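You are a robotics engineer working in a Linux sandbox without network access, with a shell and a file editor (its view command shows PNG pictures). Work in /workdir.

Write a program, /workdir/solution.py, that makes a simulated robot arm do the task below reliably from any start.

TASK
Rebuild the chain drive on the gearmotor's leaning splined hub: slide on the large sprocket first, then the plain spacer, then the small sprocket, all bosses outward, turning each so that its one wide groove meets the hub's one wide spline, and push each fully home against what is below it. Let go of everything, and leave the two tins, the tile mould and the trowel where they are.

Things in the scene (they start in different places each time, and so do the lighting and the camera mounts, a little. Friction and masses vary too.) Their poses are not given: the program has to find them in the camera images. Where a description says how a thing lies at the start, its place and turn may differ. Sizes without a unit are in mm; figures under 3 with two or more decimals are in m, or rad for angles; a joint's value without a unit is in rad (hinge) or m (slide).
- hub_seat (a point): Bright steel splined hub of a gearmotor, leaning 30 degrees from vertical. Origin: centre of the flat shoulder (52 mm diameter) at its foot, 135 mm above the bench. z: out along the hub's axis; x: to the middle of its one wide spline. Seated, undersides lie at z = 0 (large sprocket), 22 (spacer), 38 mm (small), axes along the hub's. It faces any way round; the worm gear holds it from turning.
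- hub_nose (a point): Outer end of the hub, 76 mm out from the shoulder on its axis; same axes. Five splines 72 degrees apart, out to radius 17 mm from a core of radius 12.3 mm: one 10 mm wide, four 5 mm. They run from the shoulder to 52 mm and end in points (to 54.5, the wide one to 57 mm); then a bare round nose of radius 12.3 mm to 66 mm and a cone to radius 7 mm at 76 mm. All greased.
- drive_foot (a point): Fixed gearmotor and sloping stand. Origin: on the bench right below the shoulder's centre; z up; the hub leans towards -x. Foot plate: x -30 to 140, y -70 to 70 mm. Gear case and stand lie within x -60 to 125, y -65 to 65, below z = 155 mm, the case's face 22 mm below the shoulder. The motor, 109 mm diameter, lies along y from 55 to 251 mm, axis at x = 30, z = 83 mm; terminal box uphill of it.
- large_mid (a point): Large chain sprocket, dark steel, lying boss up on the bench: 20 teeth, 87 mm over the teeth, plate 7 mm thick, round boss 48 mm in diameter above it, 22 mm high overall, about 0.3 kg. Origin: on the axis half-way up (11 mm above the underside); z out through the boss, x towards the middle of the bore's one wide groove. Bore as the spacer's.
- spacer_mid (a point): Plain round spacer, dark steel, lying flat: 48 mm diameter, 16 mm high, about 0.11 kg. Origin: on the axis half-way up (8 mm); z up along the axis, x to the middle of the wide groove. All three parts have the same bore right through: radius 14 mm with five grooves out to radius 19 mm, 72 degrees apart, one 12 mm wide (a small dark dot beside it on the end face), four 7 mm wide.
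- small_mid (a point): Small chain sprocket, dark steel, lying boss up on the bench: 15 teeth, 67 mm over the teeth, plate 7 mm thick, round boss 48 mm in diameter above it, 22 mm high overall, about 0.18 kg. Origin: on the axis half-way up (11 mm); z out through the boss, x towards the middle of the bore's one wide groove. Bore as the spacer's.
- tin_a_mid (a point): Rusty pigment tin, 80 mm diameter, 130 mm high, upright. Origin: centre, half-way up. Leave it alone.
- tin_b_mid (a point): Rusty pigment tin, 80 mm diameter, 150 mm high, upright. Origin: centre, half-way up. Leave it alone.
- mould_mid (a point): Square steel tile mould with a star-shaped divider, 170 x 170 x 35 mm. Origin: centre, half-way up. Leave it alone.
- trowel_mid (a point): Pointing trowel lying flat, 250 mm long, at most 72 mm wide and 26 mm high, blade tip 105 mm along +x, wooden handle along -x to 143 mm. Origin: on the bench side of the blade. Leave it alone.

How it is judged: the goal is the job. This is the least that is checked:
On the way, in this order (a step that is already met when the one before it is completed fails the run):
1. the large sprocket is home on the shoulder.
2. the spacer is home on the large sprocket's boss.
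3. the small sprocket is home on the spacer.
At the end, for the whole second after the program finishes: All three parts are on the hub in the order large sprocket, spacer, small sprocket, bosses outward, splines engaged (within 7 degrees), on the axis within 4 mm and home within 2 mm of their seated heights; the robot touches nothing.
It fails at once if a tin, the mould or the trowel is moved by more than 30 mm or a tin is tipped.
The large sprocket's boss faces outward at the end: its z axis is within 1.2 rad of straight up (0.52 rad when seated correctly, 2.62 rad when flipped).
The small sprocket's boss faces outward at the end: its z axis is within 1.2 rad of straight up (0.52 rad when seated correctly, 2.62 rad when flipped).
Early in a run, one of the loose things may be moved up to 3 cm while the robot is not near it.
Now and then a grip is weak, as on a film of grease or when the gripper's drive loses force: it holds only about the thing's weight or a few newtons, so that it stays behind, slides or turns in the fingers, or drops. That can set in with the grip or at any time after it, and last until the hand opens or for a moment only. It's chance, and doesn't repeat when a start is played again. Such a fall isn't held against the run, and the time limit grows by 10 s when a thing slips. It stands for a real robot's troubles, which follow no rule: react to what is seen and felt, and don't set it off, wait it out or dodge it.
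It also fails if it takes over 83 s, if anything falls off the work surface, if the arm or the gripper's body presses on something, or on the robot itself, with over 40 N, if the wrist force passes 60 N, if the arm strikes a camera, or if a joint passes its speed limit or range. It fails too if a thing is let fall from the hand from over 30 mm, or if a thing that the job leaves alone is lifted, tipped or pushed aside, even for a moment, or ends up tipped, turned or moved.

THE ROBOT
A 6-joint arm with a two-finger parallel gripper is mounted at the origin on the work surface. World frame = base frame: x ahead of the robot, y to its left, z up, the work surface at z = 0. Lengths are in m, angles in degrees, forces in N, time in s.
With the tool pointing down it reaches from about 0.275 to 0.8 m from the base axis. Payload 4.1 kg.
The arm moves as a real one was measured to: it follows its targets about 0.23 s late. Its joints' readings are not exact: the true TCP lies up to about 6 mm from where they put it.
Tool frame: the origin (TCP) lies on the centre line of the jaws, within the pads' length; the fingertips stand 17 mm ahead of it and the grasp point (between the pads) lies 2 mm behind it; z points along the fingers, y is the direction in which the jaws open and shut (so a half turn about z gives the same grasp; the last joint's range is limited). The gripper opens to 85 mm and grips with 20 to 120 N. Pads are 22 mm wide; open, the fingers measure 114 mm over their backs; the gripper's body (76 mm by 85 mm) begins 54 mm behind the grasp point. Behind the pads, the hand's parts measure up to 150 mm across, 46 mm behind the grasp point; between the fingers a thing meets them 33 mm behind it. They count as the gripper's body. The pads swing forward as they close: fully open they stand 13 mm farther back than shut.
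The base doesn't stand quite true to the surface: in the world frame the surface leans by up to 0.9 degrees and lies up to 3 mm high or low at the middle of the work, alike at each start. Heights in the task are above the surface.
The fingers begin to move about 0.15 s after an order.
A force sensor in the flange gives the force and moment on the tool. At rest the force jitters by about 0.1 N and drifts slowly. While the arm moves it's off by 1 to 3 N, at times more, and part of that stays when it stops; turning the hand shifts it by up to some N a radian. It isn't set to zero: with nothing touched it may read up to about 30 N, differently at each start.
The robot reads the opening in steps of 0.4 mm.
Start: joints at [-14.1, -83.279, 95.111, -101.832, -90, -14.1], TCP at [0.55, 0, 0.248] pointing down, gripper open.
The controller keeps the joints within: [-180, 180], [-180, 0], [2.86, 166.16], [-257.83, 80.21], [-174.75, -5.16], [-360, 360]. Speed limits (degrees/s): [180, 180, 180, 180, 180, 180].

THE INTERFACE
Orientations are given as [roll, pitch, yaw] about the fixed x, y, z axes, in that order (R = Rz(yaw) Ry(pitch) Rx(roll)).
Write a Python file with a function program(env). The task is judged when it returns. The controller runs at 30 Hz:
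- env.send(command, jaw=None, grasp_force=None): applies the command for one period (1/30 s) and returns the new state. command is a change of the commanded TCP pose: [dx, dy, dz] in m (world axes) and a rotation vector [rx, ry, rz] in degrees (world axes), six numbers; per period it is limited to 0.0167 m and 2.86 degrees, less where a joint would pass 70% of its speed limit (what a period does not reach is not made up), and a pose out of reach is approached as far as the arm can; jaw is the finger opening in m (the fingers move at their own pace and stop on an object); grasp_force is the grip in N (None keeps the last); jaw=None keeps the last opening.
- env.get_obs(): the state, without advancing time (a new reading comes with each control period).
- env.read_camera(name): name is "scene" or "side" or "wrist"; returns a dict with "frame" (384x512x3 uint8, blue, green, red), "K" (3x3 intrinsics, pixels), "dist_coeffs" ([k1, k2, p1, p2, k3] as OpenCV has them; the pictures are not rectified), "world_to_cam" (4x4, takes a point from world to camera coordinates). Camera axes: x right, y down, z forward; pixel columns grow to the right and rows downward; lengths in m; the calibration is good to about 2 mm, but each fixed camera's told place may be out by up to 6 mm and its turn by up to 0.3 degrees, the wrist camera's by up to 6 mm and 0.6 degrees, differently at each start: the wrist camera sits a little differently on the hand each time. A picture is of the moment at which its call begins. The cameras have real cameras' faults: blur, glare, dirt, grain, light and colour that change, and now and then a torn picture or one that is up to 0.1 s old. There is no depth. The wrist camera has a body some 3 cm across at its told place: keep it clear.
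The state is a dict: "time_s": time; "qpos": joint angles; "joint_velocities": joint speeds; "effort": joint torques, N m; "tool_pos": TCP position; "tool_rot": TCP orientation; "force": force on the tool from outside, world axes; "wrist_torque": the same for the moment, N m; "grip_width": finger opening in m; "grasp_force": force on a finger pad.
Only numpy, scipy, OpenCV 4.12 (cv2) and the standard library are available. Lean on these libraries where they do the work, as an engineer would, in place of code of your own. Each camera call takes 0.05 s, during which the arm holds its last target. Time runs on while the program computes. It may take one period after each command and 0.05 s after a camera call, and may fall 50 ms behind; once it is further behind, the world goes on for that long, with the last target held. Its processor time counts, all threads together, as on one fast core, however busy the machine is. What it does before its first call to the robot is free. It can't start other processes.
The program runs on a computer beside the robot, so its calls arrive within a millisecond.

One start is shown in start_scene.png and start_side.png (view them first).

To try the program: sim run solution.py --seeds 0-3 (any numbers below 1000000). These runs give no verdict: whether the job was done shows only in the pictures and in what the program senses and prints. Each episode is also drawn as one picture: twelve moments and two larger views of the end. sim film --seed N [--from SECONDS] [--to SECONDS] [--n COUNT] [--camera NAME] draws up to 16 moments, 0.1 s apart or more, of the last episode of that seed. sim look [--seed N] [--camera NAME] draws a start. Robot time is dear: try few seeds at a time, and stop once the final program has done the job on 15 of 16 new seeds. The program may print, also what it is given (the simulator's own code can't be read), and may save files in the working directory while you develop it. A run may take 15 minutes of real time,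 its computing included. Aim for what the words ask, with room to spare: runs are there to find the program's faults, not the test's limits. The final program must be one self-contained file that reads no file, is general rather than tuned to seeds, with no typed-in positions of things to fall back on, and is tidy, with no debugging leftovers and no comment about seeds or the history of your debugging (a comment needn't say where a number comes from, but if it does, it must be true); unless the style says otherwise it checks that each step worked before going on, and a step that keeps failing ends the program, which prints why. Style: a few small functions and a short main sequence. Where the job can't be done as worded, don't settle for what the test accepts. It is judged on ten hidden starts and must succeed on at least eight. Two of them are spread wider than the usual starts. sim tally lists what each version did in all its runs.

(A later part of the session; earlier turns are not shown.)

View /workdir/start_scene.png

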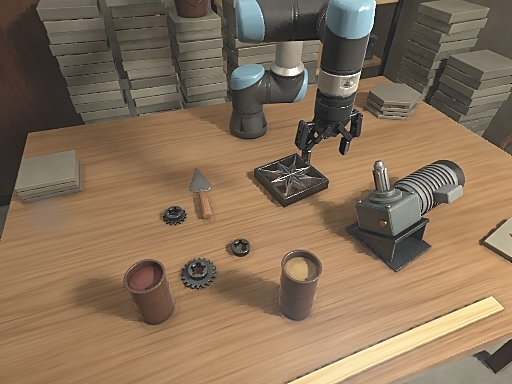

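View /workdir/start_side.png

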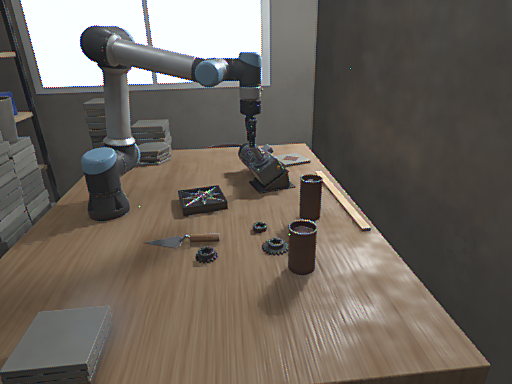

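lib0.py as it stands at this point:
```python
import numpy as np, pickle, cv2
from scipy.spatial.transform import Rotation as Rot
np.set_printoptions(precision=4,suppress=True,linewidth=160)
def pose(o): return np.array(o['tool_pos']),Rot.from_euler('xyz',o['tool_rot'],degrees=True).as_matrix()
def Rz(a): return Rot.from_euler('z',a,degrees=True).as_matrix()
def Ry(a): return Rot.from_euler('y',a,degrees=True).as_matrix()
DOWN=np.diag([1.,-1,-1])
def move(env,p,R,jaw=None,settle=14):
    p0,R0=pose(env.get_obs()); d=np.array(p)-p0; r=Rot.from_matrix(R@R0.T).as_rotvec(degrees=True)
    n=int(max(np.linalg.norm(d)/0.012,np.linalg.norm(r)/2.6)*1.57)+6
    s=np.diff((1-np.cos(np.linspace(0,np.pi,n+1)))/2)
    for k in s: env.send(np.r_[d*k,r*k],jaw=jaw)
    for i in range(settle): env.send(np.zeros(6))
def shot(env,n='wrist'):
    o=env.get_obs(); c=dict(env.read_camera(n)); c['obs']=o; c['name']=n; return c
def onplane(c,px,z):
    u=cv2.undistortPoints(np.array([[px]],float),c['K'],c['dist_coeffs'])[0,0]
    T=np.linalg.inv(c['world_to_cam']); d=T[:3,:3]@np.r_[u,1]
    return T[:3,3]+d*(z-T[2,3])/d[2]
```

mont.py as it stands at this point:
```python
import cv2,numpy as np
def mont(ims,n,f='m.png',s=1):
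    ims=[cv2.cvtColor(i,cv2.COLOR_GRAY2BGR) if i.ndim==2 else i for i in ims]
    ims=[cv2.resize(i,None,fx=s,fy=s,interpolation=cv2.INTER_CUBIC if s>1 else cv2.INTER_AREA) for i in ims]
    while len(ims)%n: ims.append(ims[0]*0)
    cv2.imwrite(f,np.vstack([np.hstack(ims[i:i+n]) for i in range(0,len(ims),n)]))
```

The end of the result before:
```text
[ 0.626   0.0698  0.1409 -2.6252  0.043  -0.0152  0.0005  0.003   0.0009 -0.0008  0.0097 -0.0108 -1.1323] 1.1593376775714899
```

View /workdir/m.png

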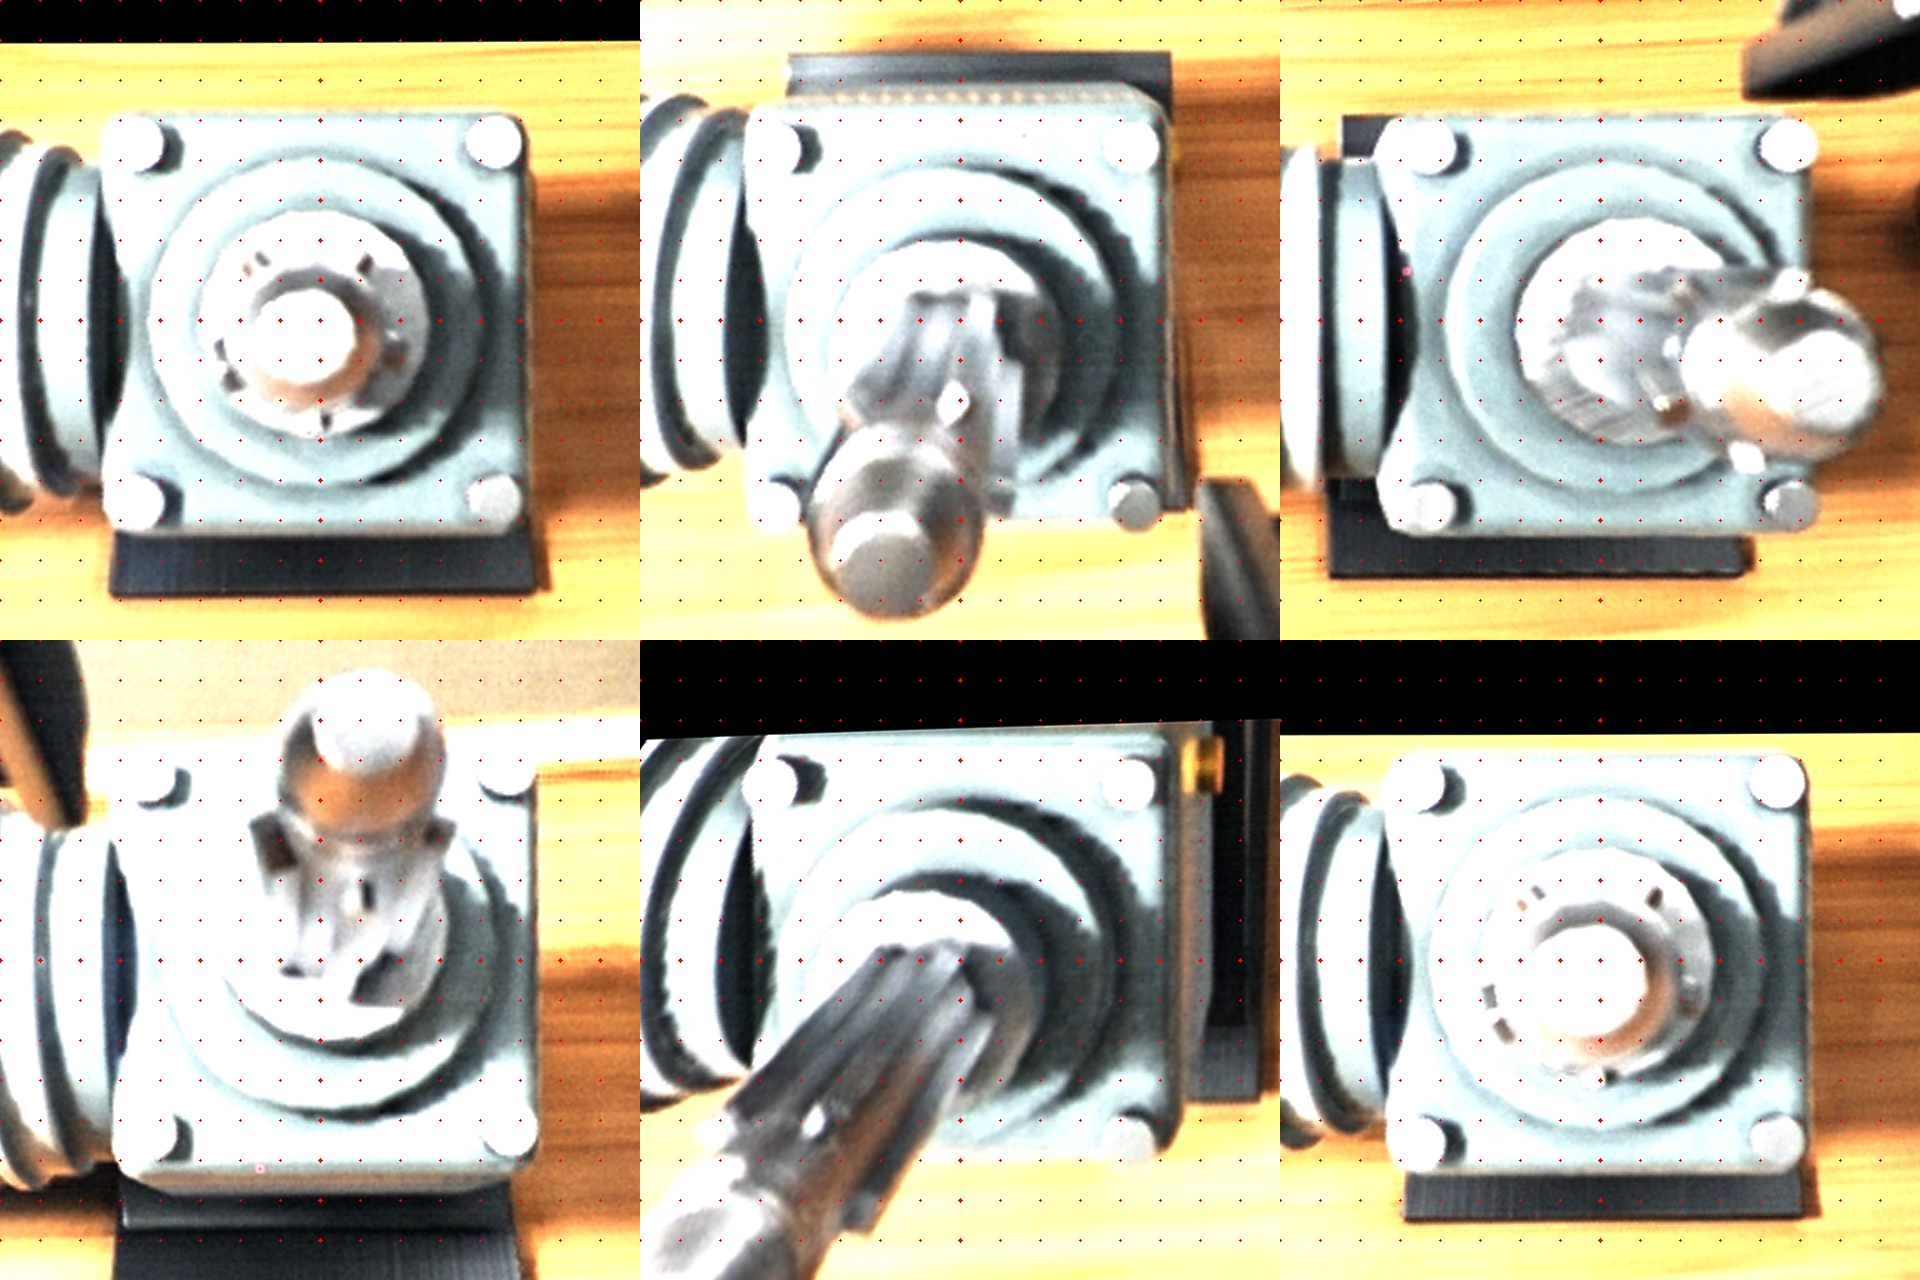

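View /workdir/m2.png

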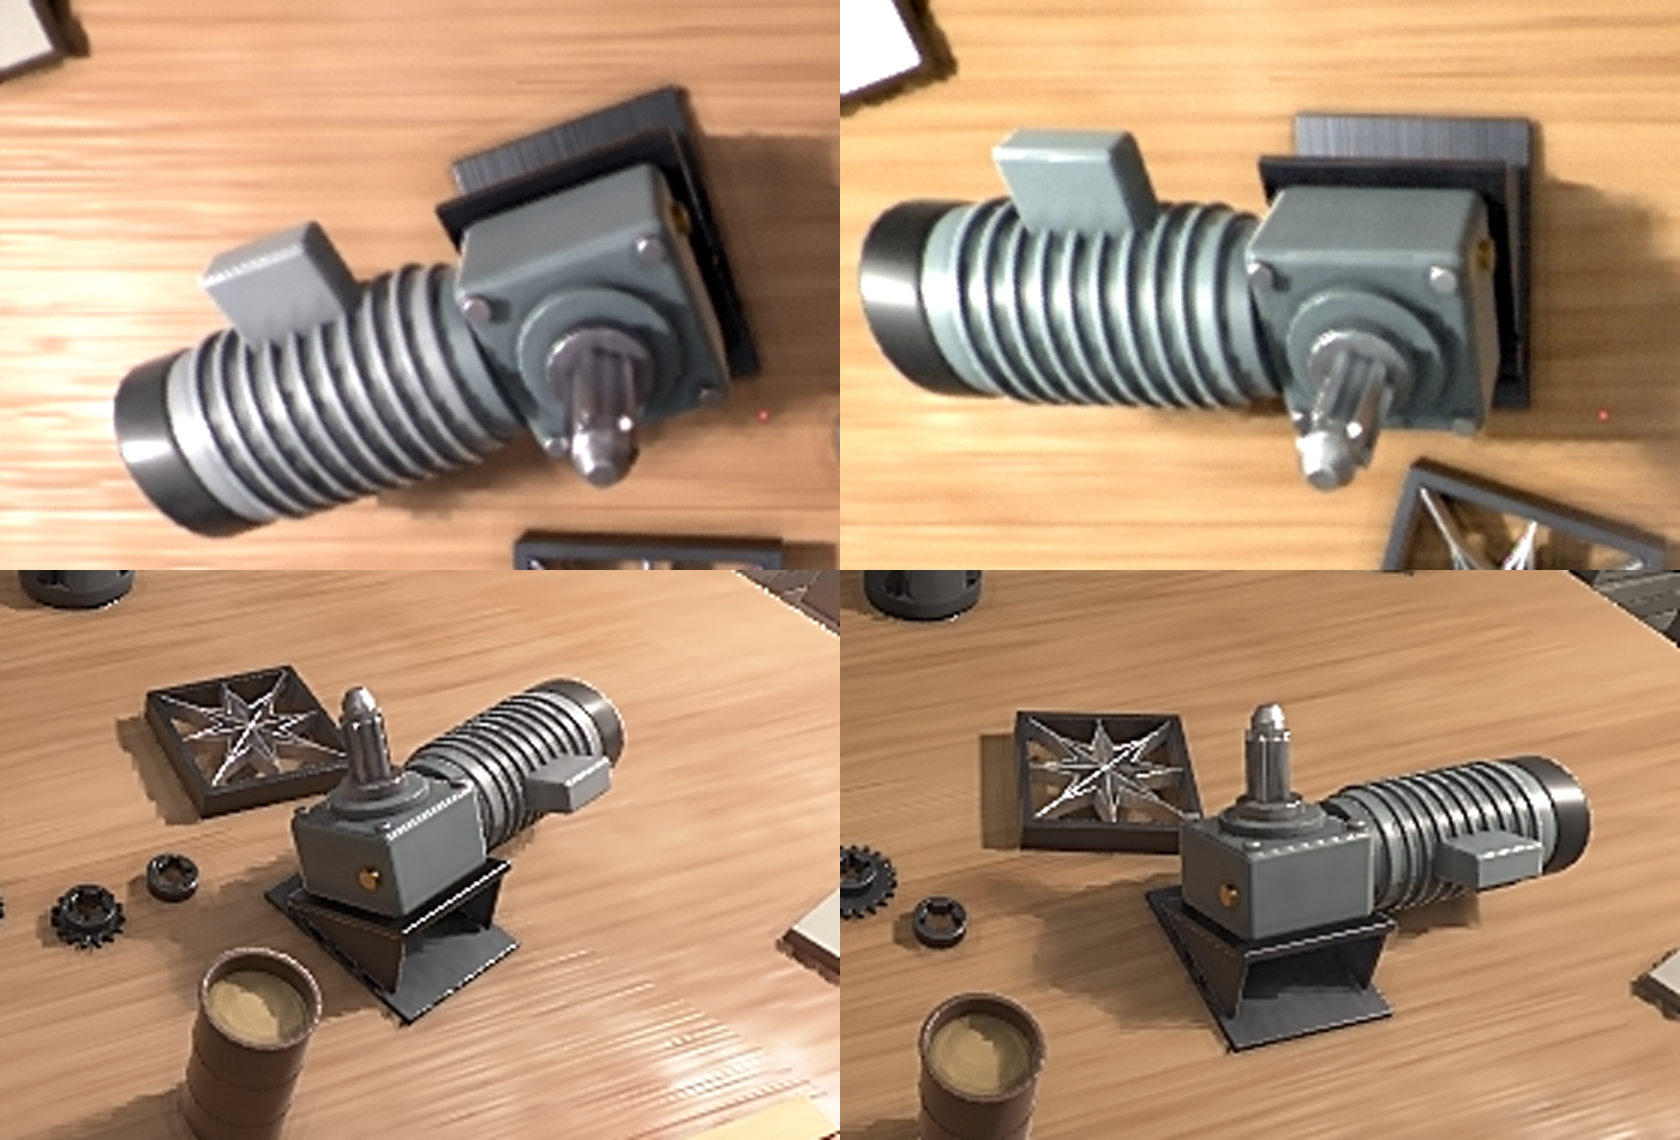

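```bash
cd /workdir; cat > g2.py <<'E'
from lib0 import *; from mont import *
ims=[]
for i in (2,9,11):
    c=pickle.load(open(f'd/sv_{i}.pkl','rb'))[3]
    p,R=pose(c['obs']);T=c['world_to_cam']
    im=cv2.undistort(c['frame'],c['K'],c['dist_coeffs']);im=(255*(im/255)**.6).astype(np.uint8)
    im=cv2.resize(im,None,fx=6,fy=6,interpolation=cv2.INTER_CUBIC)
    for s in(-1,1):
      for x in (-11,11):
        for y in(42.6,50):
          for z in(4,-33.5):
            q=c['K']@(T[:3,:3]@(R@np.array([x,s*y,z])/1000+p)+T[:3,3]);u=(q[:2]/q[2]+.5)*6
            cv2.circle(im,(int(u[0]),int(u[1])),3,(0,0,255) if y<45 else (0,255,0),-1)
    ims.append(np.vstack([im[235*6:345*6,40*6:145*6],im[235*6:345*6,280*6:385*6]]))
mont(ims,3)
def steel(f):
    f=cv2.GaussianBlur(f,(0,0),1).astype(np.float32)
    w=(f[...,2]-f[...,0])/(f[...,2]+f[...,0]+20)
    wood=np.percentile(w,70)
    return np.clip((.7-w/wood)/.35,0,1)*(f.min(2)<235)
S=[pickle.load(open(f'd/sv_{i}.pkl','rb')) for i in (0,1,3,5,6,7,12,15)]
mont([(steel(s[k]['frame'])*255).astype(np.uint8) for s in S for k in(1,3)],4,'m2.png',.8)
E
python3 g2.py
```

View /workdir/m.png

View /workdir/m2.png

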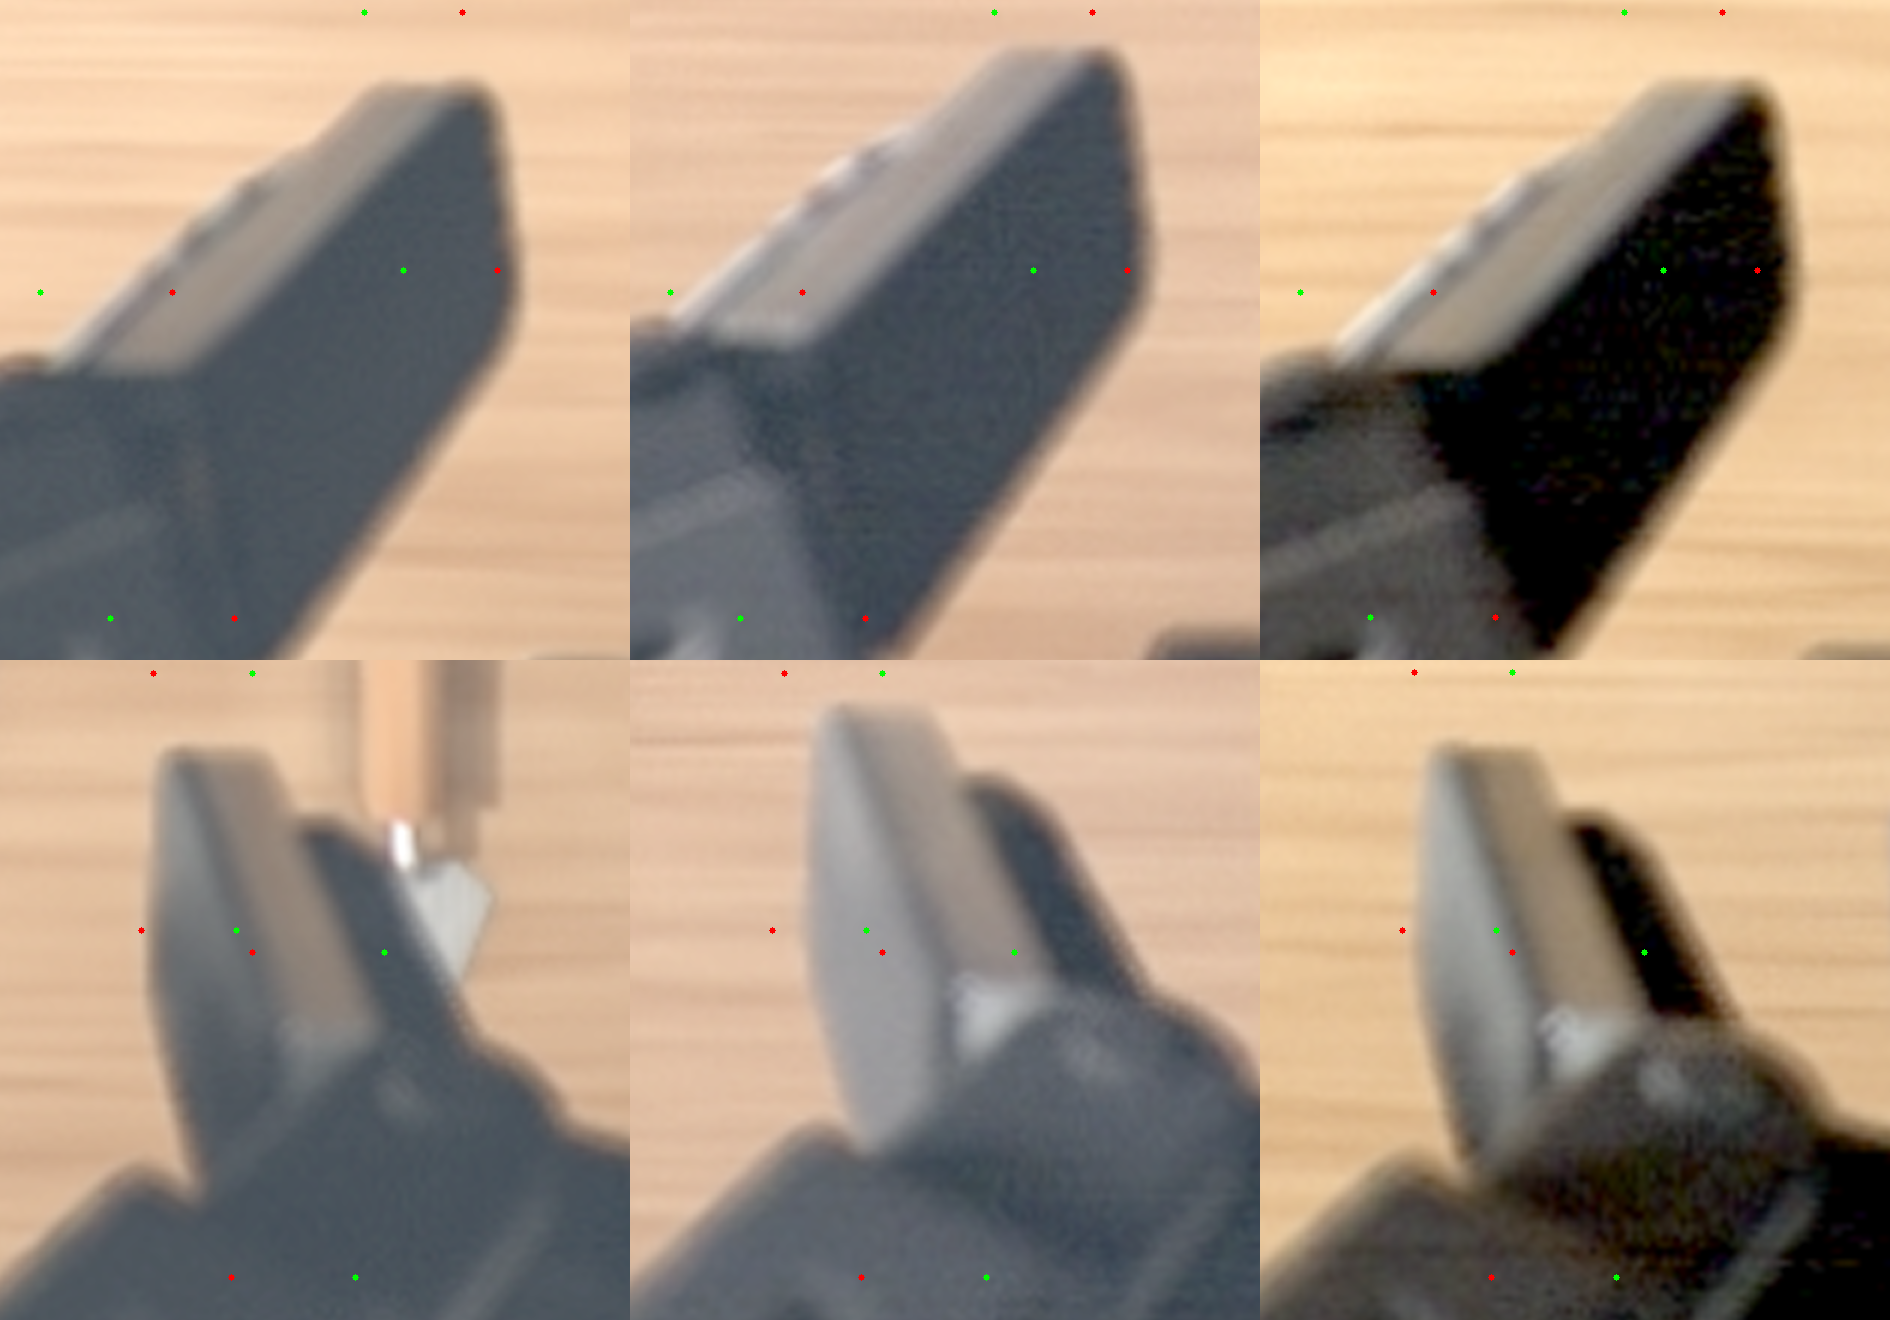

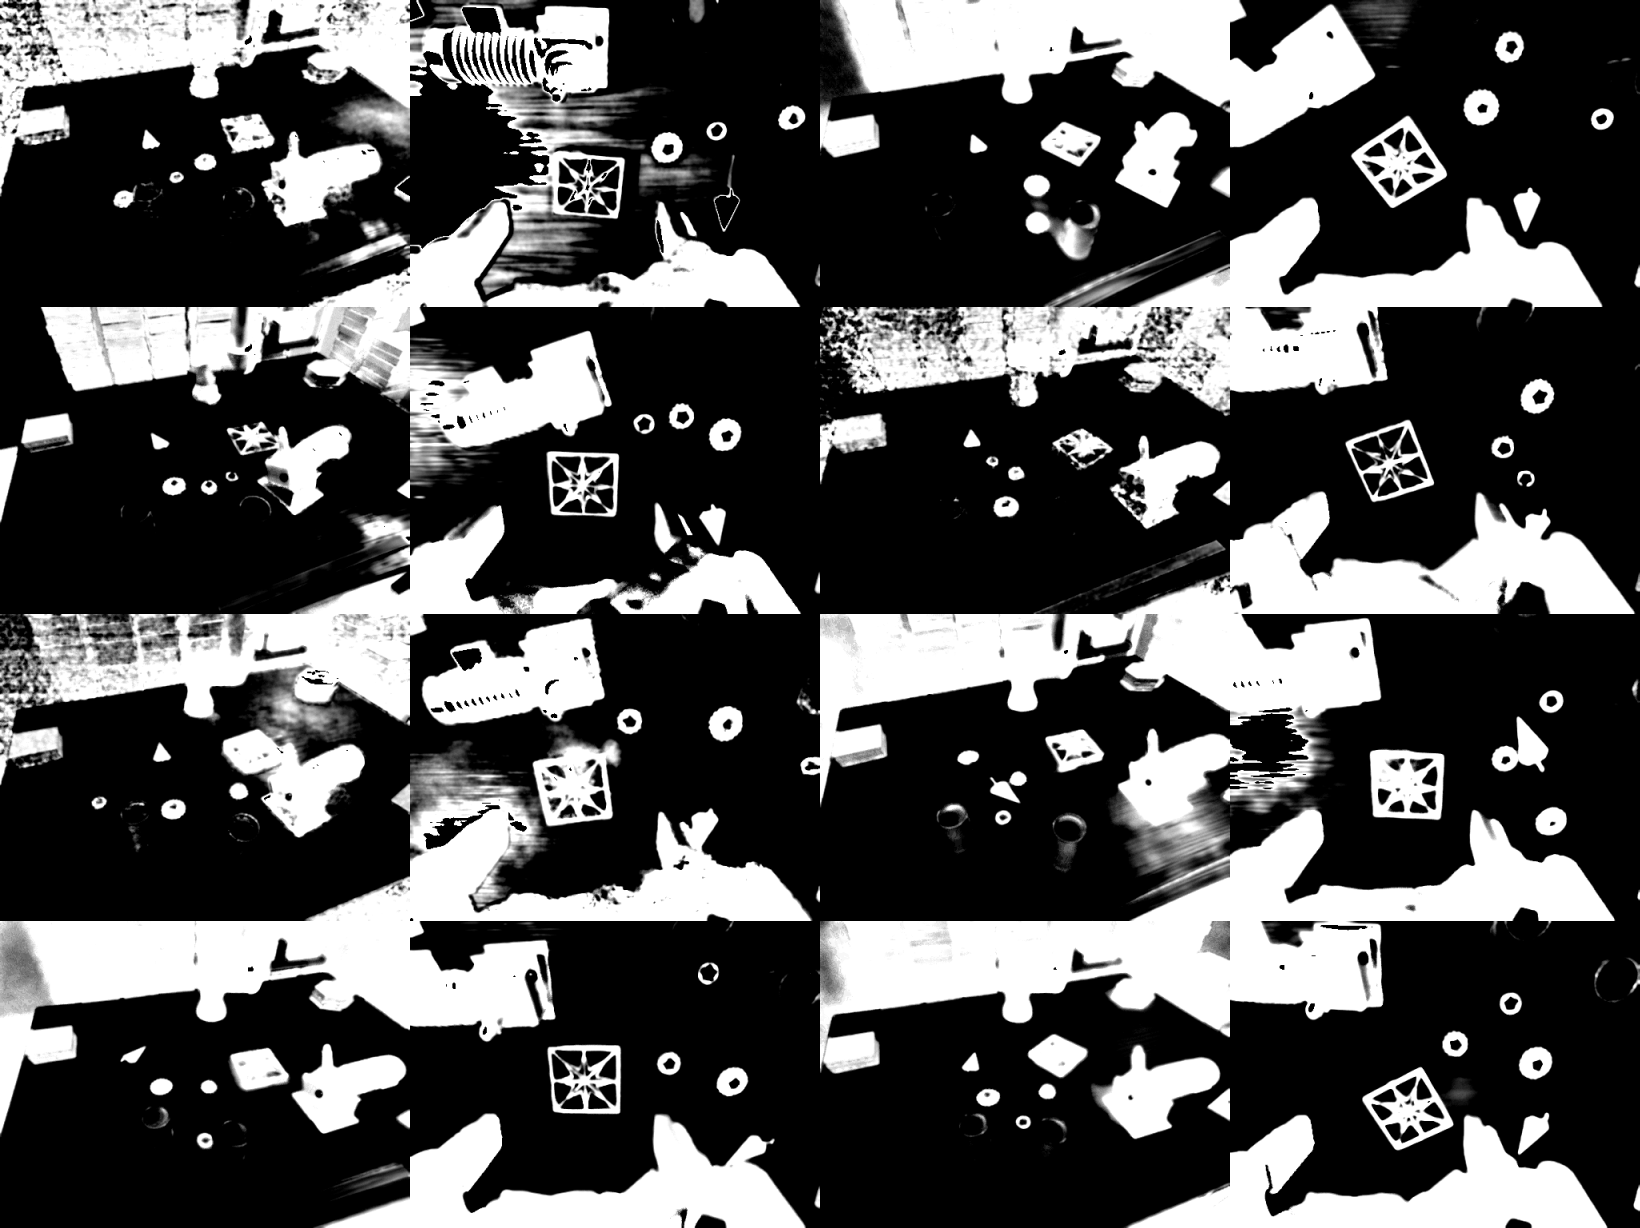

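```bash
cd /workdir; cat > a_core.py <<'E'
"""Rebuild the chain drive: large sprocket, spacer and small sprocket onto the splined hub.

Lengths are in mm, angles in degrees, forces in N; poses are 4x4 matrices.
Things are found roughly by colour, then exactly by fitting their edges in wrist pictures.
"""
from collections import namedtuple
from itertools import product

import cv2
import numpy as np
from numpy.linalg import inv, norm
from scipy.optimize import least_squares
from scipy.spatial.transform import Rotation

cv2.setNumThreads(1)

Part = namedtuple("Part", "name radius teeth height seat")
PARTS = [Part("large sprocket", 43.5, 20, 22, 0),
         Part("spacer", 24, 0, 16, 22),
         Part("small sprocket", 33.5, 15, 22, 38)]
BOSS, PLATE = 24, 7                     # radius of a boss, thickness of a toothed plate
SHOULDER, NOSE, LEAN = 135, 76, 30      # the hub: height of its foot, length, lean
CELL = 4                                # grid of the bench maps
BENCH = np.arange(150, 950, CELL), np.arange(-650, 650, CELL)


class Failure(Exception):
    """A step did not work; the message says why."""


# ---------------------------------------------------------------- geometry

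def rigid(x=0, y=0, z=0, rx=0, ry=0, rz=0):
    pose = np.eye(4)
    pose[:3, :3] = cv2.Rodrigues(np.radians([rx, ry, rz]))[0]
    pose[:3, 3] = x, y, z
    return pose


FLIP = rigid(rx=180)                    # from a frame with z outward to the tool facing it
FOOT_TO_HUB = rigid(z=SHOULDER, ry=-LEAN)


def apply(pose, points):
    return np.asarray(points) @ pose[:3, :3].T + pose[:3, 3]


def heading(pose):
    return np.degrees(np.arctan2(pose[1, 0], pose[0, 0]))


def wrap(angle):
    return (angle + 180) % 360 - 180


def line(*corners, step=2.0):
    """Edge samples along a polyline: each is a point and a second one just along the edge."""
    samples = []
    for a, b in zip(np.array(corners, float), np.array(corners[1:], float)):
        count = max(1, round(norm(b - a) / step))
        points = a + np.outer((np.arange(count) + 0.5) / count, b - a)
        samples.append(np.stack([points, points + 0.1 * (b - a) / norm(b - a)], 1))
    return np.vstack(samples)


def circle(radius, z, x=0, y=0, step=2.0):
    turn = np.linspace(0, 2 * np.pi, max(16, int(2 * np.pi * radius / step)), endpoint=False)
    turn = turn[:, None] + [0, 0.1 / radius]
    return np.stack([x + radius * np.cos(turn), y + radius * np.sin(turn), z + 0 * turn], -1)


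def unhidden(edges, eye, cylinders):
    """The edge samples that no (radius, top) cylinder on the z axis hides from the eye."""
    points = edges[:, 0]
    keep = np.ones(len(edges), bool)
    for (radius, top), share in product(cylinders, (0.25, 0.5, 0.75, 1)):
        rise = share * (top - points[:, 2:]) / (eye[2] - points[:, 2:])
        keep &= (rise[:, 0] <= 0) | (norm((points + rise * (eye - points))[:, :2], axis=1) > radius)
    return edges[keep]


# ---------------------------------------------------------------- pictures

class View:
    """An undistorted picture, its camera's pose and its colour gradients."""

    def __init__(self, shot, mount=np.eye(4)):
        self.K = shot["K"]
        maps = cv2.initUndistortRectifyMap(self.K, shot["dist_coeffs"], None, self.K,
                                           shot["frame"].shape[1::-1], cv2.CV_16SC2)
        self.image = cv2.remap(shot["frame"].astype(np.float32), *maps, cv2.INTER_LINEAR,
                               borderMode=cv2.BORDER_REPLICATE)
        self.image = cv2.GaussianBlur(self.image, (0, 0), 0.8)
        self.pose = inv(shot["world_to_cam"])
        self.pose[:3, 3] *= 1000
        self.pose = self.pose @ mount
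        gx, gy = (cv2.Sobel(self.image, -1, *order, scale=1 / 8) for order in ((1, 0), (0, 1)))
        self.tensor = cv2.merge([cv2.transform(g, np.full((1, 3), 1 / 3))
                                 for g in (gx * gx, gx * gy, gy * gy)])
        self.grain = 1 + 1.5 * np.median(self.tensor[::6, ::6, ::2].sum(2)) ** 0.5

    def eye(self, pose):
        """Where the camera is in the frame of a thing."""
        return (inv(pose) @ self.pose)[:3, 3]

    def project(self, edges, poses):
        """Pixels and unit normals of edge samples, for one pose or an array of them."""
        camera = self.K @ (inv(self.pose) @ poses)[..., :3, :]
        rays = camera[..., :3] @ edges.reshape(-1, 3).T + camera[..., 3:]
        u, v = rays[..., 0, :] / rays[..., 2, :], rays[..., 1, :] / rays[..., 2, :]
        du, dv = u[..., 1::2] - u[..., ::2], v[..., 1::2] - v[..., ::2]
        length = np.hypot(du, dv) + 1e-9
        return np.stack([u[..., ::2], v[..., ::2]], -1), np.stack([dv / length, -du / length], -1)

    def contrast(self, pixels, normals):
        """The gradient across an edge less that along it, and the whole gradient."""
        xx, xy, yy = cv2.split(cv2.remap(self.tensor, pixels.astype(np.float32), None, cv2.INTER_LINEAR))
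        nx, ny = normals[..., 0], normals[..., 1]
        across = np.abs(xx * nx * nx + 2 * xy * nx * ny + yy * ny * ny)
        return np.sqrt(across) - np.sqrt(np.abs(xx + yy - across)), np.sqrt(xx + yy)

    def match(self, edges, poses):
        """How well the edges show at each pose: 0 for chance, 1 at best."""
        contrast, whole = self.contrast(*self.project(edges, np.reshape(poses, (-1, 4, 4))))
        return np.mean(contrast / (whole + self.grain), axis=1)

    def snap(self, edges, pose, reach):
        """For each edge sample the picture's edge within reach: pixel, normal and weight."""
        pixels, normals = self.project(edges, pose)
        offsets = np.arange(-reach, reach + 0.1, 0.5)
        contrast = self.contrast(pixels[:, None] + offsets[:, None] * normals[:, None], normals[:, None])[0]
        contrast = np.maximum(contrast, 1e-3)
        peak = offsets[np.argmax(contrast * (1 - 0.5 * (offsets / reach) ** 2), axis=1)]
        near = contrast ** 3 * (np.abs(offsets - peak[:, None]) <= 1.5)
        strength = contrast.max(1)
        return (pixels + (near @ offsets / near.sum(1))[:, None] * normals, normals,
                strength / (strength + self.grain))

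    def steel(self):
        """1 where the picture is grey, 0 where it has the warm colour of wood or rust."""
        blue, _, red = cv2.split(self.image)
        warmth = (red - blue) / (red + blue + 20)
        grey = np.clip((0.8 - warmth / np.percentile(warmth[::6, ::6], 70)) / 0.4, 0, 1)
        return (grey * np.clip((250 - red) / 30, 0.3, 1)).astype(np.float32)

    def from_above(self, layer, z, grid=BENCH, unseen=0):
        """A layer of the picture laid on the plane at height z; rows are x, columns y."""
        xs, ys = grid
        plane = [[0, xs[1] - xs[0], xs[0]], [ys[1] - ys[0], 0, ys[0]], [0, 0, z], [0, 0, 1]]
        return cv2.warpPerspective(layer, self.K @ inv(self.pose)[:3] @ plane, (len(ys), len(xs)),
                                   flags=cv2.INTER_LINEAR | cv2.WARP_INVERSE_MAP, borderValue=unseen)


def search(view, edges, pose, reach, step, turns=(0,)):
    """The best of a grid of poses, shifted in the thing's own plane and turned about its z."""
    span = np.arange(-reach, reach + step / 2, step)
    shifts = np.tile(np.eye(4), (len(span) ** 2, 1, 1, 1))
    shifts[:, 0, :2, 3] = list(product(span, span))
    poses = (pose @ shifts @ [rigid(rz=turn) for turn in turns]).reshape(-1, 4, 4)
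    return poses[np.argmax(view.match(edges, poses))]


def refine(sights, pose, spread, reaches=(5, 3, 2)):
    """Fit a pose to (view, edges) pairs; spread says how far off it may be on each of its axes."""
    def misfit(change):
        moved = pose @ rigid(*change * spread)
        return np.concatenate([change] + [
            weights * ((view.project(edges, moved)[0] - pixels) * normals).sum(1)
            for (view, edges), (pixels, normals, weights) in zip(sights, snaps)])

    change = np.zeros(6)
    for reach in reaches:
        snaps = [view.snap(edges, pose @ rigid(*change * spread), reach) for view, edges in sights]
        change = least_squares(misfit, change, loss="soft_l1", f_scale=0.5, ftol=1e-3, max_nfev=10).x
    return pose @ rigid(*change * spread)


def peak(score):
    """The bench position of a map's highest value, and that value."""
    row, column = np.unravel_index(np.argmax(score), score.shape)
    return BENCH[0][row], BENCH[1][column], score[row, column]


def bench_distance(x, y):
    return np.hypot(BENCH[0][:, None] - x, BENCH[1] - y)


def ring_mean(layer, inner, outer):
    span = CELL * np.arange(-(outer // CELL), outer // CELL + 1)
    radius = np.hypot(span[:, None], span)
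    ring = (radius >= inner) & (radius <= outer)
    return cv2.filter2D(layer, -1, ring / ring.sum())


E
cat > b_find.py <<'E'
# ---------------------------------------------------------------- finding things

def find_mount(views, tools):
    """Correction to the wrist camera's told place, from where it sees the open finger pads."""
    pads = np.vstack([line((11, side * 49, 4), (11, side * 42.6, 4), (-11, side * 42.6, 4),
                           (-11, side * 42.6, -20), step=1) for side in (-1, 1)]
                     + [line((11, y, 3), (11, y, -8), step=1) for y in (-50, 50)])
    told = inv(tools[0]) @ views[0].pose
    shifts = []
    for view, tool in zip(views, tools):
        seen = refine([(view, pads)], search(view, pads, tool, 9, 1), [4, 4, 4, 0, 0, 0])
        shifts.append((view.match(pads, seen)[0], (inv(tool) @ seen)[:3, 3]))
    print("DBG mount", shifts)
    quality, shift = max(shifts, key=lambda entry: entry[0])
    if quality < 0.3:
        raise Failure("the wrist camera does not see the finger pads")
    return inv(told) @ rigid(*-shift) @ told


def inside_drive(points):
    """Which points, in the frame of the drive's foot, lie within the gearmotor."""
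    x, y, z = np.moveaxis(points, -1, 0)
    up, _, out = np.moveaxis(apply(inv(FOOT_TO_HUB), points), -1, 0)
    return ((abs(x - 55) < 85) & (abs(y) < 70) & (z < 8)
            | (np.hypot(x - 30, z - 83) < 54) & (abs(y - 153) < 98)
            | (abs(up) < 54) & (abs(y) < 55) & (out < -22) & (x < 115)
            | (np.hypot(up, y) < 17) & (abs(out - 27) < 49))


def find_foot(views):
    """Rough pose of the drive's foot: match its sections to the space that all views see as grey."""
    half = 66
    span = CELL * np.arange(-half, half + 1)
    masks = [view.steel() for view in views]
    layers = []
    for z in (4, 85, 125, 175):
        hull = np.min([view.from_above(mask, z, unseen=0.6) for view, mask in zip(views, masks)], axis=0)
        section = np.float32(inside_drive(np.stack(np.broadcast_arrays(span[:, None], span, z), -1)))
        layers.append((cv2.pyrDown(hull), cv2.pyrDown(section - 0.8 * cv2.GaussianBlur(section, (0, 0), 6))))
    fits = []
    for yaw in range(-180, 180, 8):
        turn = cv2.getRotationMatrix2D((half / 2, half / 2), yaw, 1)
        score = sum(cv2.filter2D(hull, -1, cv2.warpAffine(section, turn, section.shape),
                                 borderType=cv2.BORDER_REPLICATE) for hull, section in layers)
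        fits.append((*peak(cv2.pyrUp(score)[:len(BENCH[0]), :len(BENCH[1])]), yaw))
    x, y, _, yaw = max(fits, key=lambda fit: fit[2])
    return rigid(x, y, rz=yaw)


def near_drive(foot):
    """Map of the bench cells taken by the gearmotor."""
    cells = np.stack(np.broadcast_arrays(BENCH[0][:, None], BENCH[1], 0), -1)
    x, y, _ = np.moveaxis(apply(inv(foot), cells), -1, 0)
    return (x > -70) & (x < 160) & (y > -85) & (y < 280)


def find_tins(views, foot):
    """Centres of the two tins: dark columns that have a round rim on top."""
    darks = []
    for view in views:
        green = view.image[..., 1]
        wood = np.percentile(view.from_above(green, 0)[::4, ::4], 75)
        darks.append(np.clip(2.5 * (0.85 - green / wood), 0, 1).astype(np.float32))
    hull = np.mean([np.min([view.from_above(dark, z, unseen=0.7) for view, dark in zip(views, darks)], axis=0)
                    for z in (15, 40, 65)], axis=0)
    score = (ring_mean(hull, 0, 38) - ring_mean(hull, 48, 68)) * ~near_drive(foot)
    rim, found = circle(39, 0, step=6), []
    for _ in range(5):
        x, y, darkness = peak(score)
        score[bench_distance(x, y) < 70] = 0
        span = range(-21, 22, 3)
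        poses = np.array([rigid(x + dx, y + dy, z) for dx, dy, z in product(span, span, (130, 150))])
        roundness = np.mean([view.match(rim, poses) for view in views], axis=0)
        found.append((darkness * roundness.max(), poses[np.argmax(roundness)][:2, 3]))
    found.sort(key=lambda tin: -tin[0])
    print("DBG tins", [(round(float(q),2), c) for q, c in found[:3]])
    return [centre for _, centre in found[:2]]


def spot_part(views, part, foot):
    """Likely places of a part on the bench, best first: grey rings of its size amid wood."""
    scores = []
    for view in views:
        steel = view.from_above(view.steel(), 8, unseen=0.3)
        scores.append(np.minimum(ring_mean(steel, 16, part.radius - 1),
                                 ring_mean(steel, part.radius - 9, part.radius - 2))
                      - ring_mean(steel, part.radius + 3, part.radius + 11) - 0.3 * ring_mean(steel, 0, 7))
    score = np.max(scores, axis=0) * ~near_drive(foot)
    places = []
    for _ in range(3):
        x, y, value = peak(score)
        score[bench_distance(x, y) < 40] = 0
        places.append((x, y, value))
    return places


E
cat > t1.py <<'E'
exec(open('a_core.py').read()+open('b_find.py').read())
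import pickle,time;from mont import *
np.set_printoptions(precision=2,suppress=True,linewidth=170,legacy='1.25')
def tool(o):
    T=np.eye(4);T[:3,:3]=Rotation.from_euler('xyz',o['tool_rot'],degrees=True).as_matrix();T[:3,3]=o['tool_pos']*1000;return T
def draw(im,v,e,T,c=(0,0,255),s=1):
    for u in v.project(e,T)[0]: cv2.circle(im,tuple(np.int32(np.round(((u+.5)*s-.5)*4))),3,c,-1,cv2.LINE_AA,2)
if __name__=='__main__':
  ims=[]
  for i in range(16):
    S=pickle.load(open(f'd/sv_{i}.pkl','rb'));t=[time.process_time()]
    m=find_mount([View(S[0]),View(S[3])],[tool(S[0]['obs']),tool(S[3]['obs'])]);t.append(time.process_time())
    sc,sd,w=View(S[1]),View(S[2]),View(S[3],m);t.append(time.process_time())
    foot=find_foot([sc,w]);t.append(time.process_time())
    tins=find_tins([sc,sd],foot);t.append(time.process_time())
    P=[spot_part([w],p,foot) for p in PARTS];t.append(time.process_time())
    print(i,foot[:2,3],heading(foot),np.diff(t),[np.array(p)[:2,2] for p in P],'tin dist',[round(min(norm(np.array(p[0][:2])-c) for c in tins)) for p in P])
    im=np.uint8(sc.image)
    draw(im,sc,np.vstack([line((-30,-70,4),(140,-70,4),(140,70,4),step=6)]),foot);draw(im,sc,line((0,0,0),(0,0,76),step=6),foot@FOOT_TO_HUB)
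    for c in tins: draw(im,sc,circle(40,0,step=12),rigid(*c),(255,255,0))
    for p,q,c in zip(PARTS,P,[(0,0,255),(0,255,0),(255,0,0)]): draw(im,sc,circle(p.radius,5,step=12),rigid(*q[0][:2]),c)
    ims.append(im[100:340,100:])
  mont(ims,4,s=1.2)
E
python3 t1.py
```

View /workdir/m.png

```text
DBG mount [(0.4560847711447522, array([-3.26,  3.09, -5.32])), (0.6242044645899659, array([-5.27,  1.83, -2.22]))]
DBG tins [(0.31, array([ 717., -150.])), (0.3, array([ 601., -362.])), (0.08, array([410., -41.]))]
0 [626.  70.] -4.0 [0.05 0.02 0.24 0.04 0.03] [array([0.58, 0.2 ]), array([0.93, 0.59]), array([0.71, 0.62])] tin dist [259, 141, 110]
DBG mount [(0.5116898312301446, array([-4.  , -3.99, -1.12])), (0.5973481436979579, array([-4.25, -4.06, -0.26]))]
DBG tins [(0.25, array([ 615., -421.])), (0.23, array([ 777., -112.])), (0.07, array([715., 131.]))]
1 [618. 190.] 28.0 [0.04 0.02 0.24 0.04 0.03] [array([0.92, 0.22]), array([0.88, 0.43]), array([0.91, 0.44])] tin dist [224, 89, 117]
DBG mount [(0.7195136906819225, array([-5.75,  0.9 ,  0.94])), (0.7052093482171214, array([-5.98,  0.86,  1.5 ]))]
DBG tins [(0.4, array([ 796., -129.])), (0.38, array([ 640., -416.])), (0.09, array([432., -27.]))]
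2 [602.  78.] 4.0 [0.03 0.01 0.23 0.04 0.03] [array([0.65, 0.32]), array([0.88, 0.25]), array([0.63, 0.32])] tin dist [111, 131, 261]
DBG mount [(0.7141481629423987, array([-1.04,  0.36, -3.43])), (0.6567293829474358, array([-1.09,  0.46, -2.78]))]
DBG tins [(0.42, array([ 752., -125.])), (0.39, array([ 651., -411.])), (0.08, array([443., -36.]))]
3 [586.  66.] 20.0 [0.04 0.02 0.23 0.04 0.03] [array([0.71, 0.31]), array([0.91, 0.62]), array([0.76, 0.55])] tin dist [194, 225, 212]
DBG mount [(0.5855071390209836, array([-0.55,  0.33,  4.08])), (0.6547090399878034, array([-0.57,  0.24,  4.66]))]
DBG tins [(0.35, array([ 716., -141.])), (0.31, array([ 636., -391.])), (0.08, array([ 619., -283.]))]
4 [658. 118.] 4.0 [0.03 0.01 0.23 0.04 0.03] [array([0.69, 0.3 ]), array([0.84, 0.65]), array([0.65, 0.54])] tin dist [112, 119, 159]
DBG mount [(0.4688814694889999, array([3.27, 1.5 , 2.58])), (0.5662089390626683, array([2.74, 1.64, 2.79]))]
DBG tins [(0.39, array([ 731., -137.])), (0.34, array([ 627., -412.])), (0.07, array([ 669., -274.]))]
5 [642. 170.] 4.0 [0.03 0.02 0.23 0.04 0.03] [array([0.64, 0.21]), array([0.81, 0.71]), array([0.57, 0.57])] tin dist [158, 294, 158]
DBG mount [(0.34540687008949617, array([-5.36,  3.2 ,  1.76])), (0.5985842828792935, array([-2.17,  1.79, -3.92]))]
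DBG tins [(0.34, array([ 760., -149.])), (0.29, array([ 611., -384.])), (0.08, array([450., -18.]))]
6 [622.  82.] 12.0 [0.03 0.01 0.23 0.04 0.03] [array([0.82, 0.24]), array([0.7 , 0.62]), array([0.75, 0.45])] tin dist [121, 208, 229]
DBG mount [(0.6905312560161977, array([-1.87, -1.54, -1.51])), (0.6457734717269946, array([-2.03, -1.54, -0.99]))]
DBG tins [(0.46, array([ 766., -166.])), (0.43, array([ 619., -411.])), (0.07, array([445., -45.]))]
7 [622. 182.] 4.0 [0.03 0.02 0.23 0.04 0.03] [array([0.72, 0.2 ]), array([0.93, 0.36]), array([0.76, 0.41])] tin dist [343, 123, 270]
DBG mount [(0.545701267572277, array([-2.95, -2.4 ,  0.02])), (0.6009975168138226, array([-2.77, -1.96, -0.72]))]
DBG tins [(0.43, array([ 605., -370.])), (0.41, array([ 762., -174.])), (0.09, array([408., -73.]))]
8 [610. 194.] 28.0 [0.03 0.01 0.24 0.04 0.03] [array([0.83, 0.21]), array([0.98, 0.57]), array([0.82, 0.48])] tin dist [133, 201, 127]
DBG mount [(0.6459977065660175, array([-1.52,  2.58, -1.72])), (0.6265239618045672, array([-1.73,  2.58, -1.07]))]
DBG tins [(0.45, array([ 631., -400.])), (0.42, array([ 779., -144.])), (0.06, array([448., -25.]))]
9 [642.  78.] 20.0 [0.03 0.02 0.24 0.04 0.03] [array([0.64, 0.2 ]), array([0.94, 0.24]), array([0.63, 0.36])] tin dist [178, 113, 254]
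DBG mount [(0.6301170669298752, array([-4.91, -3.63,  2.53])), (0.6773262028715297, array([-5.23, -3.71,  2.82]))]
DBG tins [(0.31, array([ 749., -148.])), (0.28, array([ 631., -375.])), (0.07, array([754., -17.]))]
10 [658.  66.] 4.0 [0.03 0.01 0.24 0.04 0.03] [array([0.64, 0.25]), array([0.93, 0.57]), array([0.78, 0.51])] tin dist [214, 239, 123]
DBG mount [(0.6614621803110048, array([-6.19,  1.78,  1.69])), (0.6572324683189479, array([-6.36,  1.72,  2.52]))]
DBG tins [(0.36, array([ 733., -193.])), (0.36, array([ 587., -356.])), (0.04, array([667.,  27.]))]
11 [578. 110.] -4.0 [0.03 0.02 0.23 0.04 0.03] [array([0.76, 0.24]), array([0.97, 0.48]), array([0.5 , 0.36])] tin dist [166, 202, 161]
DBG mount [(0.6071081431091743, array([ 0.51, -0.39, -3.91])), (0.5575683756870731, array([ 0.22, -0.44, -3.36]))]
DBG tins [(0.29, array([ 630., -346.])), (0.28, array([ 744., -173.])), (0.08, array([679.,  98.]))]
12 [598. 194.] 4.0 [0.03 0.02 0.23 0.04 0.03] [array([0.55, 0.2 ]), array([0.77, 0.7 ]), array([0.69, 0.59])] tin dist [218, 88, 256]
DBG mount [(0.495576313285395, array([-1.51,  3.09, -2.29])), (0.6342716146253101, array([-1.79,  3.09, -2.01]))]
DBG tins [(0.42, array([ 659., -351.])), (0.39, array([ 798., -190.])), (0.1, array([743.,  80.]))]
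13 [646. 178.] 4.0 [0.03 0.02 0.23 0.04 0.03] [array([0.76, 0.26]), array([0.92, 0.58]), array([0.76, 0.51])] tin dist [286, 111, 245]
DBG mount [(0.5892077051166504, array([-4.07,  1.54, -1.42])), (0.5813990542589366, array([-4.19,  1.6 , -1.03]))]
DBG tins [(0.42, array([ 615., -387.])), (0.33, array([ 772., -180.])), (0.06, array([468., -51.]))]
14 [646.  94.] 28.0 [0.03 0.01 0.24 0.04 0.03] [array([0.57, 0.25]), array([0.93, 0.63]), array([0.67, 0.47])] tin dist [213, 86, 210]
DBG mount [(0.5879133926158543, array([-0.38, -5.31, -4.1 ])), (0.5490642338606828, array([-0.76, -5.4 , -3.54]))]
DBG tins [(0.41, array([ 646., -345.])), (0.38, array([ 742., -173.])), (0.1, array([714.,  96.]))]
15 [630. 170.] -4.0 [0.03 0.02 0.23 0.04 0.03] [array([0.85, 0.26]), array([0.96, 0.52]), array([0.86, 0.47])] tin dist [195, 134, 250]
```

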